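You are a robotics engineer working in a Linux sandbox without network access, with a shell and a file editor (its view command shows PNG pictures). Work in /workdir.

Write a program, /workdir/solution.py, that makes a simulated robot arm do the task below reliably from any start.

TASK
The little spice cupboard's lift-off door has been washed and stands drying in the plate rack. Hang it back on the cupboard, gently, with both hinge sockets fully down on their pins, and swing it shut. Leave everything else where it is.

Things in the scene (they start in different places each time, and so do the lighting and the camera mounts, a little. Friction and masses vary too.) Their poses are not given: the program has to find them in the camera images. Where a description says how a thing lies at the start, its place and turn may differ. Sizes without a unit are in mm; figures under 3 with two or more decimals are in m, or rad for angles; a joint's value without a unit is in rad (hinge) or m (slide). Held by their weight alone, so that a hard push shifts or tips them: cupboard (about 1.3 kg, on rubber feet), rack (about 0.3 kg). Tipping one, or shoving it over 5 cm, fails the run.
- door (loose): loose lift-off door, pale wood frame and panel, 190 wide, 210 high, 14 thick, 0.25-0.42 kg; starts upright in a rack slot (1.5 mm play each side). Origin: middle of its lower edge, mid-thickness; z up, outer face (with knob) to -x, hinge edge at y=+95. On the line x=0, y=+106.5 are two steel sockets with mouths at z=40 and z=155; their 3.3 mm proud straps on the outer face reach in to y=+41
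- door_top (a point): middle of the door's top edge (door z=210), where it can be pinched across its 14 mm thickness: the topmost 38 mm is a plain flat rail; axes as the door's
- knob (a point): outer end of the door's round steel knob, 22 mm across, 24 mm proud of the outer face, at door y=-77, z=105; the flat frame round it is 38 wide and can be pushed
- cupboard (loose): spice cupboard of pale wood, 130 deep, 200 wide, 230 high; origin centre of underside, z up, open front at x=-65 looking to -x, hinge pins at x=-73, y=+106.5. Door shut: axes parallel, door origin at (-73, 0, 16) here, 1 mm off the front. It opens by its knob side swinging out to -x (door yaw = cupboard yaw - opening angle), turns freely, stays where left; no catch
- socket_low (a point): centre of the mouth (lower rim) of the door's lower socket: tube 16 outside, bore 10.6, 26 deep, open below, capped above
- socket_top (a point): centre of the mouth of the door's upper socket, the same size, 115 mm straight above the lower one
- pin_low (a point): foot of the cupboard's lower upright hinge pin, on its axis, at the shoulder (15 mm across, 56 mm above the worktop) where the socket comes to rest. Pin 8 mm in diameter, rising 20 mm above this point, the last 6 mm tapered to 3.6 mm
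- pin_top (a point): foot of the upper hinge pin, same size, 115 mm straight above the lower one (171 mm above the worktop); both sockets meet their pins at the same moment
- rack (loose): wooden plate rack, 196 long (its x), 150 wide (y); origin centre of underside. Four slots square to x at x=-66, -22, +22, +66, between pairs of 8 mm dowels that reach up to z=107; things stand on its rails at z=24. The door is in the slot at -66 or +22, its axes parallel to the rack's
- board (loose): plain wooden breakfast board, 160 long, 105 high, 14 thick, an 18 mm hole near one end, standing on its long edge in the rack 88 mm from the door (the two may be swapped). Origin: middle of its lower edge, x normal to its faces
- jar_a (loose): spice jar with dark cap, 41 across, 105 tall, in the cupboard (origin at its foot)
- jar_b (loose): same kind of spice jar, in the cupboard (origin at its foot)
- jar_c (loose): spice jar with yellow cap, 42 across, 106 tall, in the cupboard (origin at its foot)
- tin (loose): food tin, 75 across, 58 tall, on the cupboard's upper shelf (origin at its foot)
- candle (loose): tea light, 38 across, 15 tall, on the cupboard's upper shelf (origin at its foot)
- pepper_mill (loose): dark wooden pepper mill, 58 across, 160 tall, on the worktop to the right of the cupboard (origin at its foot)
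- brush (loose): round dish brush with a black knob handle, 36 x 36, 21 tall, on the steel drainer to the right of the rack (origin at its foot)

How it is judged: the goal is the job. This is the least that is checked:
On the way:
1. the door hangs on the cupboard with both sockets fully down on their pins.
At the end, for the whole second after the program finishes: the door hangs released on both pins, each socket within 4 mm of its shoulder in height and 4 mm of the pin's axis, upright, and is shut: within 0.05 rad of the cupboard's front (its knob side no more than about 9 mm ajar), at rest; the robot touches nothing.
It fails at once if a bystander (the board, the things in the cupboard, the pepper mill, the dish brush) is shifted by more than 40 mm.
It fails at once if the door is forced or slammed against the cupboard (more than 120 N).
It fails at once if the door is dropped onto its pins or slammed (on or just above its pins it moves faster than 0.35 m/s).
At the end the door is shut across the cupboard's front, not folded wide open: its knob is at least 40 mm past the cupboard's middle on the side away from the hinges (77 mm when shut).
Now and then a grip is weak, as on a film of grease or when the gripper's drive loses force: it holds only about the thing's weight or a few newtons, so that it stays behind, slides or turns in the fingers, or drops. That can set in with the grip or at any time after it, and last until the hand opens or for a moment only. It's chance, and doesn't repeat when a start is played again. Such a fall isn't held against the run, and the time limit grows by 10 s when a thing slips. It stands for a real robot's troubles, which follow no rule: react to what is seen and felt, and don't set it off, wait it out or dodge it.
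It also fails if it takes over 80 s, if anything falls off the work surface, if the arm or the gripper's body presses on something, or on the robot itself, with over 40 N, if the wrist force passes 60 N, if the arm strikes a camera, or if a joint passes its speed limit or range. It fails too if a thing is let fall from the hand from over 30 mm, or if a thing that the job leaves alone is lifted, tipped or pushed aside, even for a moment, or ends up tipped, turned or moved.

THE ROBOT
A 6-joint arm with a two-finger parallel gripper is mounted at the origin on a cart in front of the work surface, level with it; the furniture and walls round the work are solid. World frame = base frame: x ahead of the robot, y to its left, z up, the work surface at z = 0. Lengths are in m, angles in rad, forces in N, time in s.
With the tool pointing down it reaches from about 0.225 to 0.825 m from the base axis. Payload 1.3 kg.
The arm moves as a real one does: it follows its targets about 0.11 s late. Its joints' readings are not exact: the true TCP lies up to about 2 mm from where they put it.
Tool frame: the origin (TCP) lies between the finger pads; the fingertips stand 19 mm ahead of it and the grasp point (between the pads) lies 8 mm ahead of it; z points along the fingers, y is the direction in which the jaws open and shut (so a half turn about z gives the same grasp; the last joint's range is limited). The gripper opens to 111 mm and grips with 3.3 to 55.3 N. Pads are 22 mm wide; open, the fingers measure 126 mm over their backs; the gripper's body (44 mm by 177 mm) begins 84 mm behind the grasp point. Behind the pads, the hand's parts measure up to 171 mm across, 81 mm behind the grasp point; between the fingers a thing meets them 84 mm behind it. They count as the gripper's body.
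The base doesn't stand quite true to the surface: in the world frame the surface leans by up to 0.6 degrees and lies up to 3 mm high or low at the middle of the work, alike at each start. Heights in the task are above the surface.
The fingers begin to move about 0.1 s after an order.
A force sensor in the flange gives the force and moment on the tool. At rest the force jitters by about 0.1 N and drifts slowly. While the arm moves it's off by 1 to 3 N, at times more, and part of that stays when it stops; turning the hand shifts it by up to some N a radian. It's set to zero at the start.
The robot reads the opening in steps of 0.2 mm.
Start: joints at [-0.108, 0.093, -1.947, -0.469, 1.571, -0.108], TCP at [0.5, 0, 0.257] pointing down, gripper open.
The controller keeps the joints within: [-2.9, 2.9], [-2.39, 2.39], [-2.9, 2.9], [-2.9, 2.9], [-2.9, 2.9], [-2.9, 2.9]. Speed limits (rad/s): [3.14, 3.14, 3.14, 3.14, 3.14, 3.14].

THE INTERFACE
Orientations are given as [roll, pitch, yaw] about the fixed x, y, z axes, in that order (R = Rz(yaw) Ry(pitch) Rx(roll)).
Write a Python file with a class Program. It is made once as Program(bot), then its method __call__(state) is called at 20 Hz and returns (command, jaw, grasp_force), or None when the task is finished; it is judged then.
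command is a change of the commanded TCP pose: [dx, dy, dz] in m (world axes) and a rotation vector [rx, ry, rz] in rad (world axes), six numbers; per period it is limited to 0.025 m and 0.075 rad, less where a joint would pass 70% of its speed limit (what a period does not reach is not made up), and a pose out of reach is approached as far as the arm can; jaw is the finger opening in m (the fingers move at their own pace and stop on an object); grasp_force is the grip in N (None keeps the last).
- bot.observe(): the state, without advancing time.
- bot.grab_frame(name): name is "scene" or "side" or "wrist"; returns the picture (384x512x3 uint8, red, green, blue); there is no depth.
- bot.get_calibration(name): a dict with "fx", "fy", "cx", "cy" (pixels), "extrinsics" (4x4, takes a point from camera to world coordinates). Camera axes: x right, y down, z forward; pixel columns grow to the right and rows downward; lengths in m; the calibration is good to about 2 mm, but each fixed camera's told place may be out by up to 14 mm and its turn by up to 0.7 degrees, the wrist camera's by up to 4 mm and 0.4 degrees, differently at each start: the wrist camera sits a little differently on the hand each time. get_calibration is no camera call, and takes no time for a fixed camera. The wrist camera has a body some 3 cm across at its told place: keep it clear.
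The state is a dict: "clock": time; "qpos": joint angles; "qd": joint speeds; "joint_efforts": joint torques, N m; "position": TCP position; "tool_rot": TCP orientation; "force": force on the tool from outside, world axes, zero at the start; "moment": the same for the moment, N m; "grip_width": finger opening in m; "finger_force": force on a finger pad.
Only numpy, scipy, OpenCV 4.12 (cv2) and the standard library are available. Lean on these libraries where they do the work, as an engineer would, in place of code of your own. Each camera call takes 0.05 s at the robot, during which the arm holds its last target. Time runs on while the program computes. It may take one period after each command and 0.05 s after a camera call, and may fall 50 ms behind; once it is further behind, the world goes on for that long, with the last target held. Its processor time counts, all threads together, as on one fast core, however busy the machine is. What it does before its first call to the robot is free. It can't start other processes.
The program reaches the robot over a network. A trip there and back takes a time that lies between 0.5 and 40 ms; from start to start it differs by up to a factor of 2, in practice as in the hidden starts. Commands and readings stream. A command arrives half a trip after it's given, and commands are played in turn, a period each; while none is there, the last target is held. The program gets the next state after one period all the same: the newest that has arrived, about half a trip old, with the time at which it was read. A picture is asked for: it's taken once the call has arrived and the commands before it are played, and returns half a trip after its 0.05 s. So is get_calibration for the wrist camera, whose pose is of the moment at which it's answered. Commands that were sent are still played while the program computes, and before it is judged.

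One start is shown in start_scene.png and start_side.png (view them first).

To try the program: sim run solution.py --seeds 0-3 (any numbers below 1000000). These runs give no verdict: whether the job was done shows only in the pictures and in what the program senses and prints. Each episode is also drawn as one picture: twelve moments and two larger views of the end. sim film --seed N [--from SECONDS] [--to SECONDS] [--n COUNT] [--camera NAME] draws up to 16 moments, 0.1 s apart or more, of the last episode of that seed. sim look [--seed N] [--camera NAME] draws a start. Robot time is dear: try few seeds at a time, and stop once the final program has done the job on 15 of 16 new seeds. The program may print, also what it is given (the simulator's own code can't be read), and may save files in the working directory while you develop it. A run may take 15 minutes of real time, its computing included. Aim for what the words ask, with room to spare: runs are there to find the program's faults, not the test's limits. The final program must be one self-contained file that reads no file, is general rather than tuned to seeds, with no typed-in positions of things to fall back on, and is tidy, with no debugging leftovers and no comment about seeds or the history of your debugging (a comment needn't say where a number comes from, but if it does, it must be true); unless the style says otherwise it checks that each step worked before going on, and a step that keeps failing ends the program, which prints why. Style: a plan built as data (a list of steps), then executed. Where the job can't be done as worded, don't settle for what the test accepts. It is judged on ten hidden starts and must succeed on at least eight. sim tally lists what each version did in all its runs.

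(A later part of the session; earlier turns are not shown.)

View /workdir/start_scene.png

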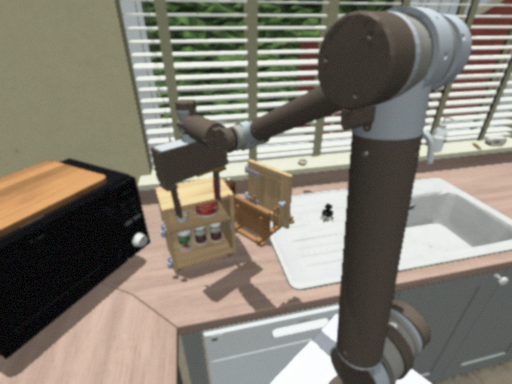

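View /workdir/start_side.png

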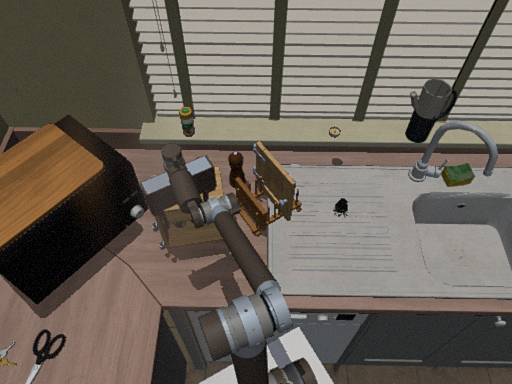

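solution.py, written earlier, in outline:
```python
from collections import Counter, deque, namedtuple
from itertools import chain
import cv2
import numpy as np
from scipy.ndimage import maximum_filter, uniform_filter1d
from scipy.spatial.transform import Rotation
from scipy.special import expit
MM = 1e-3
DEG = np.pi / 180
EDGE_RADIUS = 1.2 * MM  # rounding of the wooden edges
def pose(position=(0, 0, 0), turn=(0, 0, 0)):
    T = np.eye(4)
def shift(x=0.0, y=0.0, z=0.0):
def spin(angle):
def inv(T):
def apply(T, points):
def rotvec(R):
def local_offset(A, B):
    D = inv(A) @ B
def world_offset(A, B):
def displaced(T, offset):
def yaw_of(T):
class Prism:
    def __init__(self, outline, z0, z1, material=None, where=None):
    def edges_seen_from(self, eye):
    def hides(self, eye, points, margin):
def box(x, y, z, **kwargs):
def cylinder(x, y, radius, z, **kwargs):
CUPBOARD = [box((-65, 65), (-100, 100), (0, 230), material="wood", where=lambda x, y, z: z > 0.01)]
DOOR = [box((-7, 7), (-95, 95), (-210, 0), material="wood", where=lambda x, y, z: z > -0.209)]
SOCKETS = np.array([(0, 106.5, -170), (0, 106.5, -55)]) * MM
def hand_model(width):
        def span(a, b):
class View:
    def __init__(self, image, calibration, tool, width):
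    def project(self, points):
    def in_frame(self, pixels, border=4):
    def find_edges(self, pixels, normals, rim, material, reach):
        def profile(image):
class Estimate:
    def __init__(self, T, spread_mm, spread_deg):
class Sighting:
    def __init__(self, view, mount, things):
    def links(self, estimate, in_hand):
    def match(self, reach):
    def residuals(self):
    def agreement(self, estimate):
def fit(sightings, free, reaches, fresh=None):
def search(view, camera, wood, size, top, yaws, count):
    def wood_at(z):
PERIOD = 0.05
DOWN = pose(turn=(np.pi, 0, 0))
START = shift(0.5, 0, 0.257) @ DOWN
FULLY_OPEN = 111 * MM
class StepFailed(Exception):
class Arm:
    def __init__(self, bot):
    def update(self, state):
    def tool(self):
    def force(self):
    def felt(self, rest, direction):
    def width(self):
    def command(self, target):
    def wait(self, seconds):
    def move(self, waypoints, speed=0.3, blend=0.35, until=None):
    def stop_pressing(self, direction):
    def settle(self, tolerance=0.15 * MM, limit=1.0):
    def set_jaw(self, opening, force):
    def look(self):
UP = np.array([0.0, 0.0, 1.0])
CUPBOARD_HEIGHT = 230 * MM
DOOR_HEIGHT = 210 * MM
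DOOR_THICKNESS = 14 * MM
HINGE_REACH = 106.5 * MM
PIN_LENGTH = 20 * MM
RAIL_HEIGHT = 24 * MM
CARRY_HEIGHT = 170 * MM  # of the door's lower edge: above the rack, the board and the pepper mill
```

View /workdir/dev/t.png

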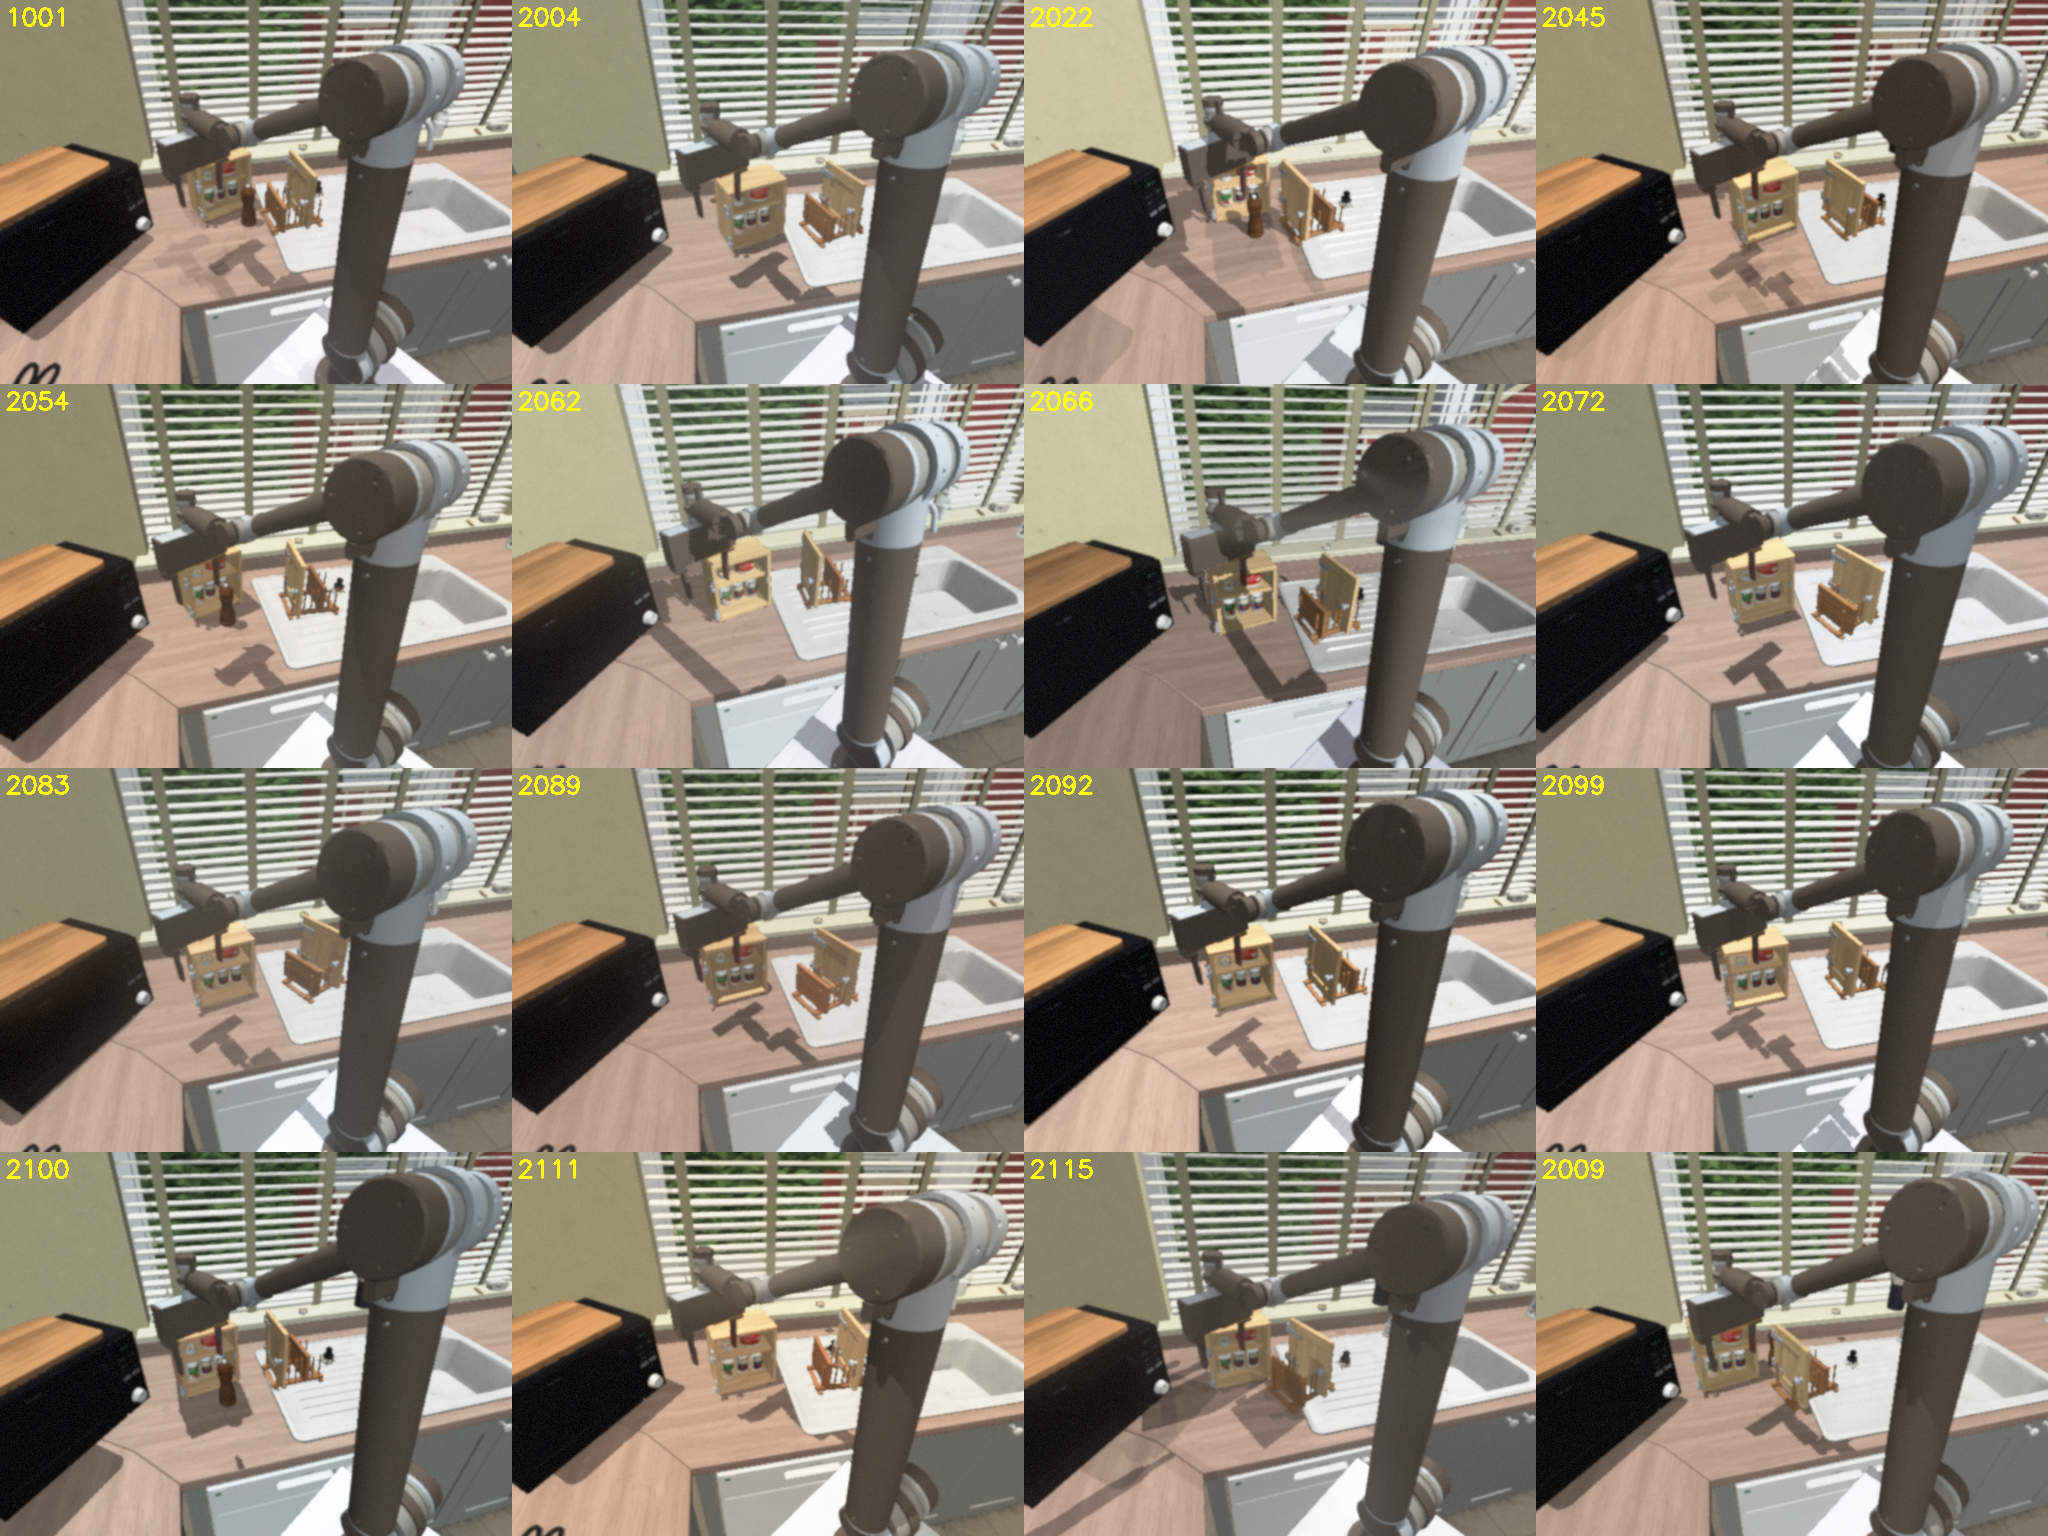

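```bash
cd /workdir && cat solution.py dev/wrap_tail.py > dev/lookonly.py && cat >> dev/lookonly.py <<'E'
PLAN=PLAN[:2]
E
sim run dev/lookonly.py --seeds 2022,2054,2100,2009,2115,2014,2031,2035 2>&1 | grep -v "^sockets\|^agree" | head -60; cat dev/show.py
```

```text
seed 2022: ran (5.97 s, 0.71 s of it while the program computed)
  peaks (forces smoothed over 0.04 s; joint_speed as a share of its limit): {'wrist_N': 1.76, 'joint_speed': 0.32}
  printed:
      4.6 s  done: the door hangs on its pins, 0.471 rad from shut
    survey@0.0 cupboard@2.0
    sockets  W None
    agree 96/96 96/99 96/99 94/96
    log /workdir/dev/logs/6704297.pkl end 4.475
seed 2054: ran (6.0 s, 0.72 s of it while the program computed)
  peaks (forces smoothed over 0.04 s; joint_speed as a share of its limit): {'wrist_N': 1.76, 'joint_speed': 0.35}
  printed:
      4.6 s  done: the door hangs on its pins, 0.471 rad from shut
    survey@0.0 cupboard@2.0
    sockets  W None
    agree 99/99 99/99 99/99 99/98
    log /workdir/dev/logs/6704019.pkl end 4.5083
seed 2100: ran (6.24 s, 0.71 s of it while the program computed)
  peaks (forces smoothed over 0.04 s; joint_speed as a share of its limit): {'wrist_N': 1.76, 'joint_speed': 0.34}
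  printed:
      4.8 s  done: the door hangs on its pins, 0.471 rad from shut
    survey@0.0 cupboard@2.0
    sockets  W None
    agree 99/99 99/99 99/99 99/97
    log /workdir/dev/logs/6704606.pkl end 4.7417
seed 2009: ran (5.94 s, 0.63 s of it while the program computed)
  peaks (forces smoothed over 0.04 s; joint_speed as a share of its limit): {'wrist_N': 1.76, 'joint_speed': 0.29}
  printed:
      4.5 s  done: the door hangs on its pins, 0.471 rad from shut
    survey@0.0 cupboard@2.0
    sockets  W None
    agree 99/99 99/99 99/99 98/100
    log /workdir/dev/logs/6704276.pkl end 4.4583
seed 2115: ran (6.23 s, 0.68 s of it while the program computed)
  peaks (forces smoothed over 0.04 s; joint_speed as a share of its limit): {'wrist_N': 1.79, 'joint_speed': 0.36}
  printed:
      4.8 s  done: the door hangs on its pins, 0.471 rad from shut
    survey@0.0 cupboard@2.0
    sockets  W None
    agree 99/99 99/93 99/93 99/93
    log /workdir/dev/logs/6711257.pkl end 4.725
seed 2014: ran (6.2 s, 0.69 s of it while the program computed)
  peaks (forces smoothed over 0.04 s; joint_speed as a share of its limit): {'wrist_N': 1.76, 'joint_speed': 0.32}
  printed:
      4.8 s  done: the door hangs on its pins, 0.471 rad from shut
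    survey@0.0 cupboard@2.0
    sockets  W None
    agree 97/97 97/97 97/97 96/94
    log /workdir/dev/logs/6712307.pkl end 4.7083
seed 2031: ran (6.11 s, 0.7 s of it while the program computed)
  peaks (forces smoothed over 0.04 s; joint_speed as a share of its limit): {'wrist_N': 1.76, 'joint_speed': 0.31}
  printed:
      4.7 s  done: the door hangs on its pins, 0.471 rad from shut
    survey@0.0 cupboard@2.0
    sockets  W None
    agree 99/99 99/100 99/100 97/97
    log /workdir/dev/logs/6712356.pkl end 4.6167
seed 2035: ran (6.31 s, 0.65 s of it while the program computed)
  peaks (forces smoothed over 0.04 s; joint_speed as a share of its limit): {'wrist_N': 1.76, 'joint_speed': 0.27}
  printed:
      4.9 s  done: the door hangs on its pins, 0.471 rad from shut
import sys,pickle,numpy as np,cv2
from scipy.spatial.transform import Rotation as Rot
np.set_printoptions(precision=1,suppress=True,linewidth=220,floatmode='fixed')
L=pickle.load(open(f'/workdir/dev/logs/{sys.argv[1]}.pkl','rb'))
def off(A,B):
    D=np.linalg.inv(A)@B; return np.r_[D[:3,3]*1000,Rot.from_matrix(D[:3,:3]).as_rotvec(degrees=True)]
if sys.argv[2]=='s':
    a,b=float(sys.argv[3]),float(sys.argv[4]); k=int(sys.argv[5]) if len(sys.argv)>5 else 1
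    for st,T,jaw in [x for x in L['states'] if a<=x[0]['clock']<=b][::k]:
        print(f"{st['clock']:.2f}",T[:3,3]*1000,'e',(st['position']-T[:3,3])*1000,(Rot.from_euler('xyz',st['tool_rot'])*Rot.from_matrix(T[:3,:3]).inv()).as_rotvec()*1000,'F',st['force'],f"w{st['grip_width']*1000:.1f} ff{st['finger_force']:.1f}")
else:
    np.set_printoptions(precision=2)
    I=[]
    sel=[int(x) for x in sys.argv[3:]] or range(len(L['sight']))
    z=2 if len(sel)<=4 else 1
    for i,(_,r) in enumerate(L['sight']):
        print(i,f"{r['t']:.1f}",'agree',np.array(r['agree']),'arm',off(r['tool'],r['arm']),'door',off(r['things'][-1][1],r['things'][-1][0]))
        if i not in sel: continue
        im=cv2.resize(r['img'][...,::-1],None,fx=z,fy=z,interpolation=cv2.INTER_CUBIC).copy()
        for px,n,err in r['pts']:
            for p,nn,e in zip(px,n,err):
                a=tuple(np.int32((p+.5)*z)); b=tuple(np.int32((p-nn*e+.5)*z))
                cv2.line(im,a,b,(0,0,255),1); cv2.circle(im,a,z-1,(255,0,0) if abs(e)<1.2 else (0,0,255),-1)
        cv2.putText(im,f"{i} {r['t']:.1f}",(5,im.shape[0]-8),0,.6,(255,255,255),1);I.append(im)
    c=2 if z==2 else 4
    while len(I)%c: I.append(I[0]*0)
    cv2.imwrite('/workdir/dev/t.png',np.vstack([np.hstack(I[i:i+c]) for i in range(0,len(I),c)]))
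```

```bash
cd /workdir && ls -t dev/logs | head -9; cat > dev/room.py <<'E'
import sys,pickle,numpy as np,cv2
sys.path.insert(0,'/workdir')
from solution import *
np.set_printoptions(precision=0,suppress=True)
ims=[]
for n in sys.argv[1:]:
    L=pickle.load(open(f'/workdir/dev/logs/{n}.pkl','rb'))
    r=L['sight'][3][1]; C,D=r['things'][0][0],r['things'][1][0]
    d=inv(C)@D; print(n,'door in cupboard',d[:3,3]*1000,yaw_of(d)/DEG//1)
    for k in (2,3):
        r=L['sight'][k][1]; im=r['img'][...,::-1].copy(); cam=r['arm']@r['mount']; f,c=r['K']
        def pr(P): q=apply(inv(cam),P); return np.int32(q[:,:2]/q[:,2:]*f+c)
        for T in (STAGE,on_pins(HANG_ANGLE)):
            cv2.polylines(im,[pr(apply(C@T,[(-.007,.095,-.15),(-.007,-.095,-.15),(-.031,-.088,-.15)]))],False,(255,0,0))
        ims.append(im)
while len(ims)%4: ims.append(ims[0]*0)
cv2.imwrite('dev/t.png',np.vstack([np.hstack(ims[i:i+4]) for i in range(0,len(ims),4)]))
E
python3 dev/room.py $(ls -t dev/logs | head -8 | sed 's/.pkl//' | sort)
```

View /workdir/dev/t.png

```text
6712496.pkl
6712356.pkl
6712307.pkl
6711257.pkl
6704606.pkl
6704297.pkl
6704276.pkl
6704019.pkl
6221799.pkl
6704019 door in cupboard [-185. -240.  232.] -115.0
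6704276 door in cupboard [-192. -161.  234.] -86.0
6704297 door in cupboard [-171. -154.  234.] -84.0
6704606 door in cupboard [-106. -221.  232.] -103.0
6711257 door in cupboard [-151. -198.  234.] -74.0
6712307 door in cupboard [-171. -207.  233.] -79.0
6712356 door in cupboard [-138. -176.  234.] -71.0
6712496 door in cupboard [-128. -232.  234.] -60.0
```

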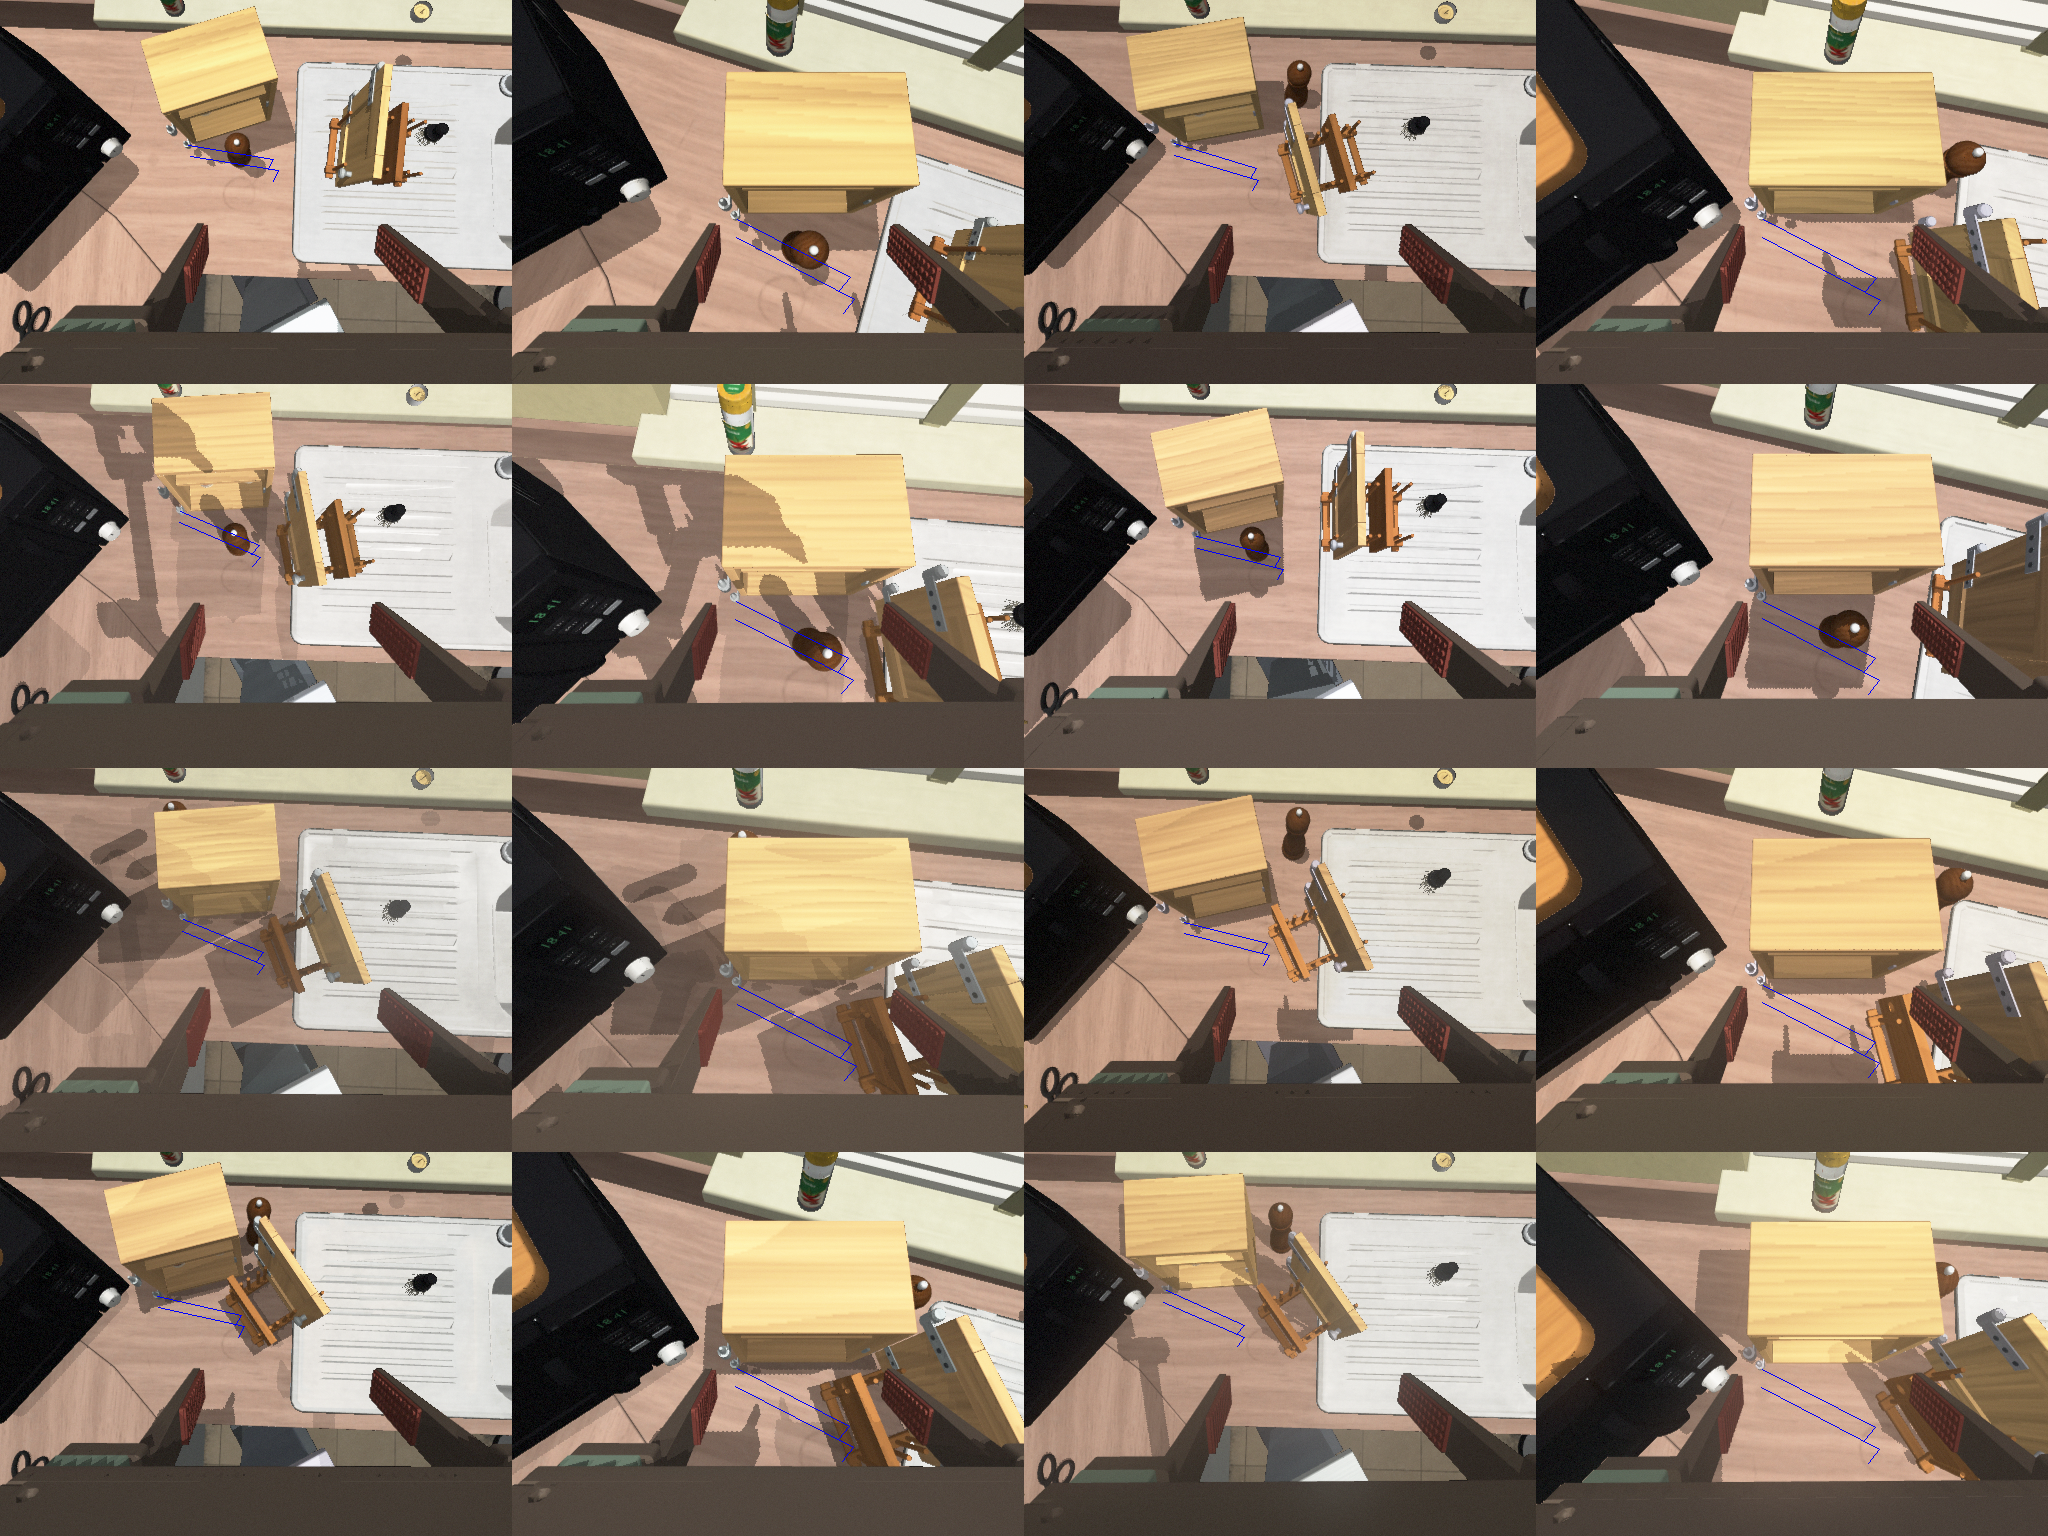

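```bash
cd /workdir && cat > dev/room2.py <<'E'
import sys,pickle,numpy as np,cv2
sys.path.insert(0,'/workdir')
from solution import *
np.set_printoptions(precision=2,suppress=True)
ims=[]
for n in sys.argv[1:]:
    L=pickle.load(open(f'/workdir/dev/logs/{n}.pkl','rb'))
    r=L['sight'][3][1]; C=r['things'][0][0]; cam=inv(C)@r['arm']@r['mount']; f,c=r['K']
    print(n,cam[:3,3]*1000,cam[:3,2], r['mount'][:3,3]*1000,r['mount'][:3,2])
    R,G,B=cv2.split(np.log(cv2.GaussianBlur(r['img'].astype(np.float32),(3,3),0.6)+4)); red,yel=R-G,G-B
    g=np.stack(np.meshgrid(np.arange(130,-150,-1),np.arange(-50,-250,-1)),-1)[...,::-1]*MM
    q=apply(inv(cam),np.dstack([g,np.full(g.shape[:2],0.01)])); px=(q[...,:2]/q[...,2:]*f+c).astype(np.float32)
    w=lambda a:cv2.resize(cv2.remap(a,px,None,cv2.INTER_LINEAR),None,fx=1.6,fy=1.6)
    im=w(r['img'][...,::-1].copy())
    for a in (0,5,10):
        P=apply(on_pins(a*DEG),[(-.007,.095,0),(-.007,-.066,0),(-.031,-.066,0),(-.031,-.088,0),(-.007,-.088,0),(-.007,-.095,0)])*1000
        cv2.polylines(im,[np.int32(np.c_[130-P[:,1],-50-P[:,0]]*1.6)],False,(255,0,0))
    m=np.uint8(np.clip(np.dstack([w(yel)*0,w(yel),w(red)])*300,0,255))
    cv2.putText(im,n,(5,300),0,.6,(255,255,255))
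    ims+= [im,m]
while len(ims)%4: ims.append(ims[0]*0)
cv2.imwrite('dev/t.png',np.vstack([np.hstack(ims[i:i+4]) for i in range(0,len(ims),4)]))
E
python3 dev/room2.py 6221799 6704019 6704297 6704606 6711257 6712307 6712356 6712496
```

View /workdir/dev/t.png

```text
6221799 [-128.15   57.93  495.64] [ 0.21  0.   -0.98] [  79.3   -26.94 -145.18] [-0.27 -0.    0.96]
6704019 [-126.5    55.86  495.04] [ 0.21 -0.   -0.98] [  79.66  -24.65 -143.91] [-0.28 -0.    0.96]
6704297 [-130.58   54.21  498.03] [ 0.21 -0.   -0.98] [  77.52  -22.48 -146.73] [-0.28  0.    0.96]
6704606 [-131.38   57.36  496.86] [ 0.21 -0.   -0.98] [  77.08  -26.23 -147.69] [-0.28 -0.    0.96]
6711257 [-128.38   56.94  493.45] [ 0.21 -0.   -0.98] [  77.24  -25.99 -143.53] [-0.28 -0.    0.96]
6712307 [-129.53   57.    498.67] [ 0.21  0.   -0.98] [  78.08  -25.59 -148.66] [-0.28 -0.    0.96]
6712356 [-131.31   54.47  496.05] [ 0.21 -0.   -0.98] [  75.9   -22.24 -146.28] [-0.28  0.    0.96]
6712496 [-128.36   55.4   494.92] [ 0.21  0.   -0.98] [  78.28  -23.94 -143.9 ] [-0.28  0.    0.96]
```

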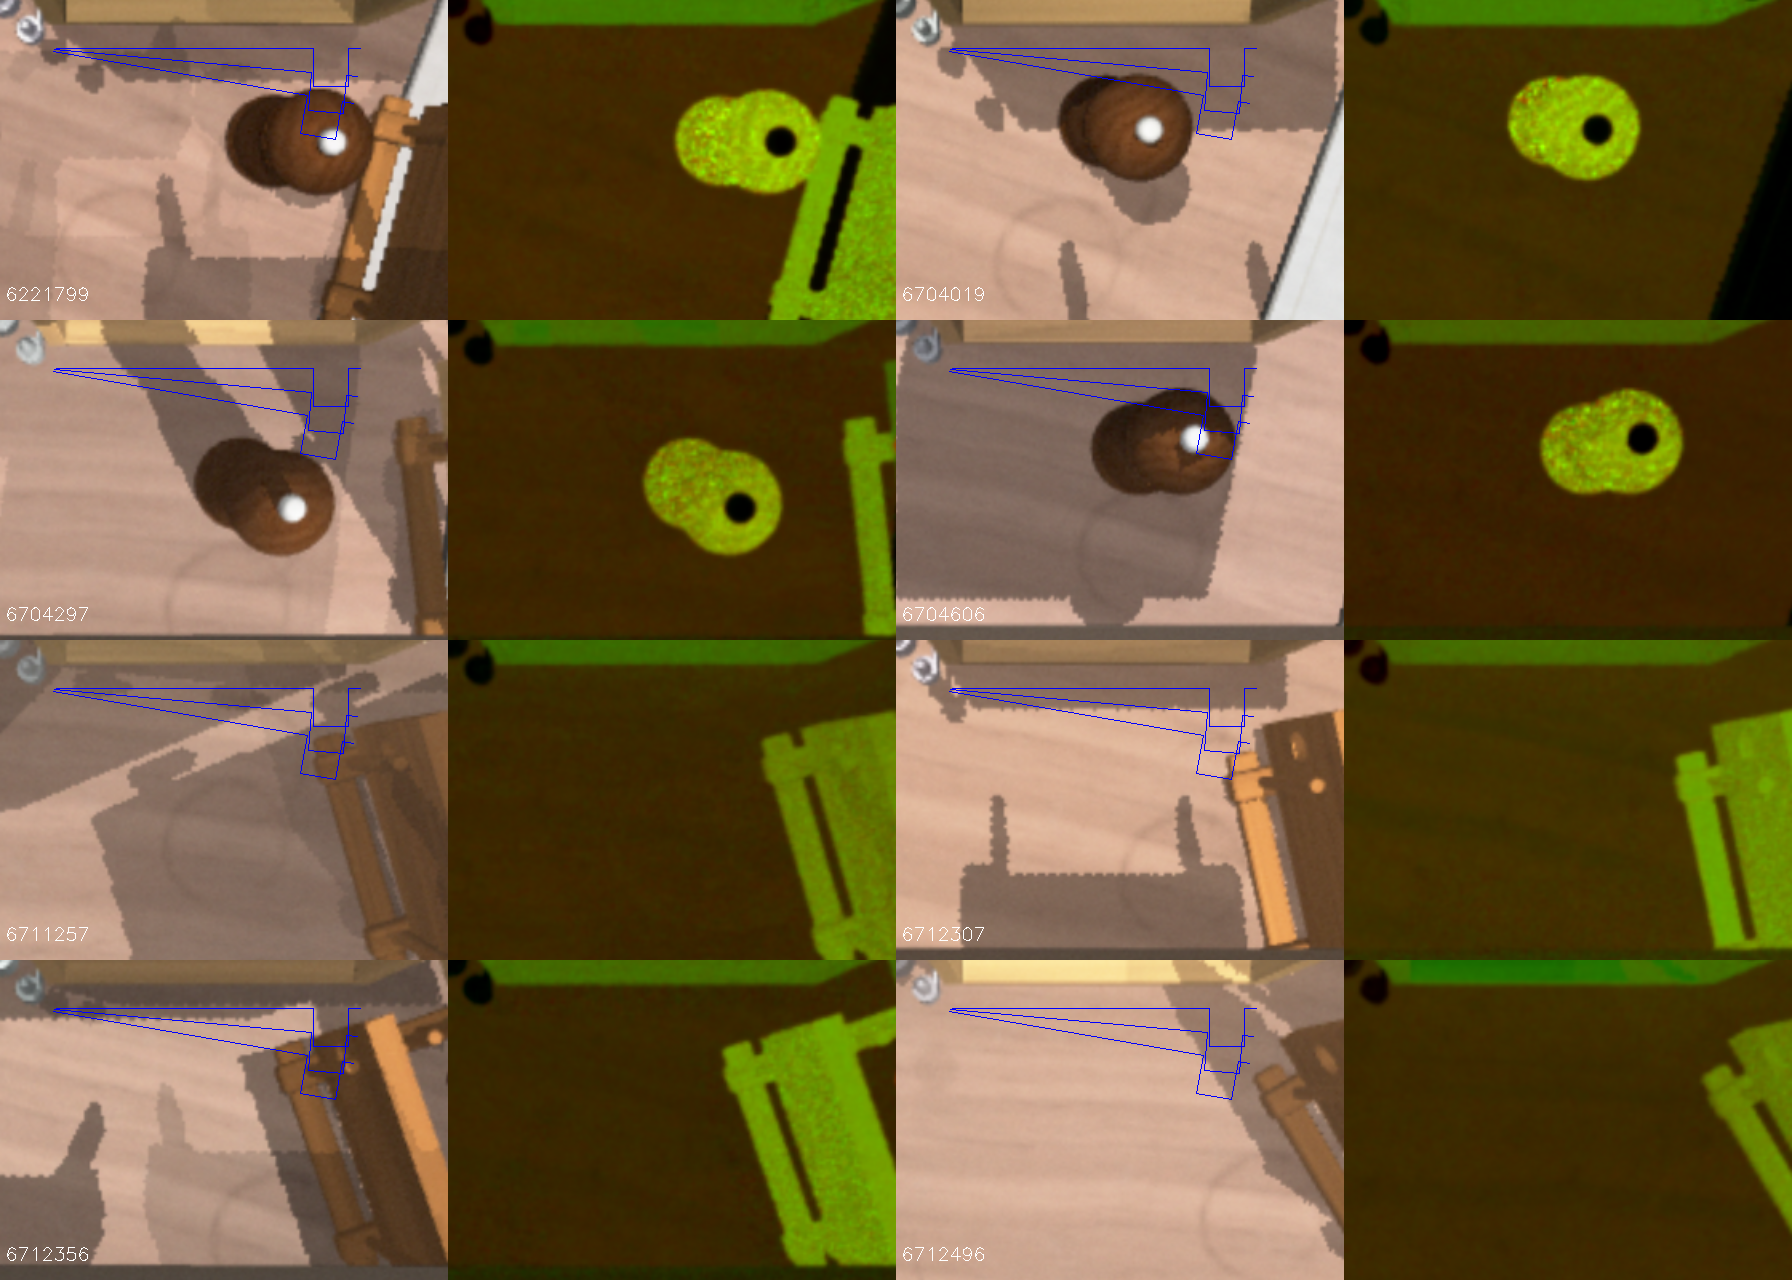

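```bash
cd /workdir && python3 dev/show.py 6221799 v 9 10 11 12 >/dev/null; python3 - <<'E'
import pickle
L=pickle.load(open('/workdir/dev/logs/6221799.pkl','rb')); print(L['sight'][0][1]['K'], L['steps'])
E
sim film --seed 1001 --from 17 --to 22 --n 4 --camera side
```

View /workdir/dev/t.png

```text
(array([269.492767, 269.492767]), array([254.55927589, 189.39744409])) [('survey', 0.0), ('measure the cupboard', 2.0), ('measure the door', 4.5), ('grip', 6.3), ('lift', 11.0), ('carry', 11.9), ('align', 15.9), ('lower', 17.9), ('release', 20.2), ('check the hinges', 21.7), ('shut', 24.1), ('shut', 31.9), ('shut', 40.1), ('shut', 48.4)]
picture: /workdir/pics/part_4_1001.png
```

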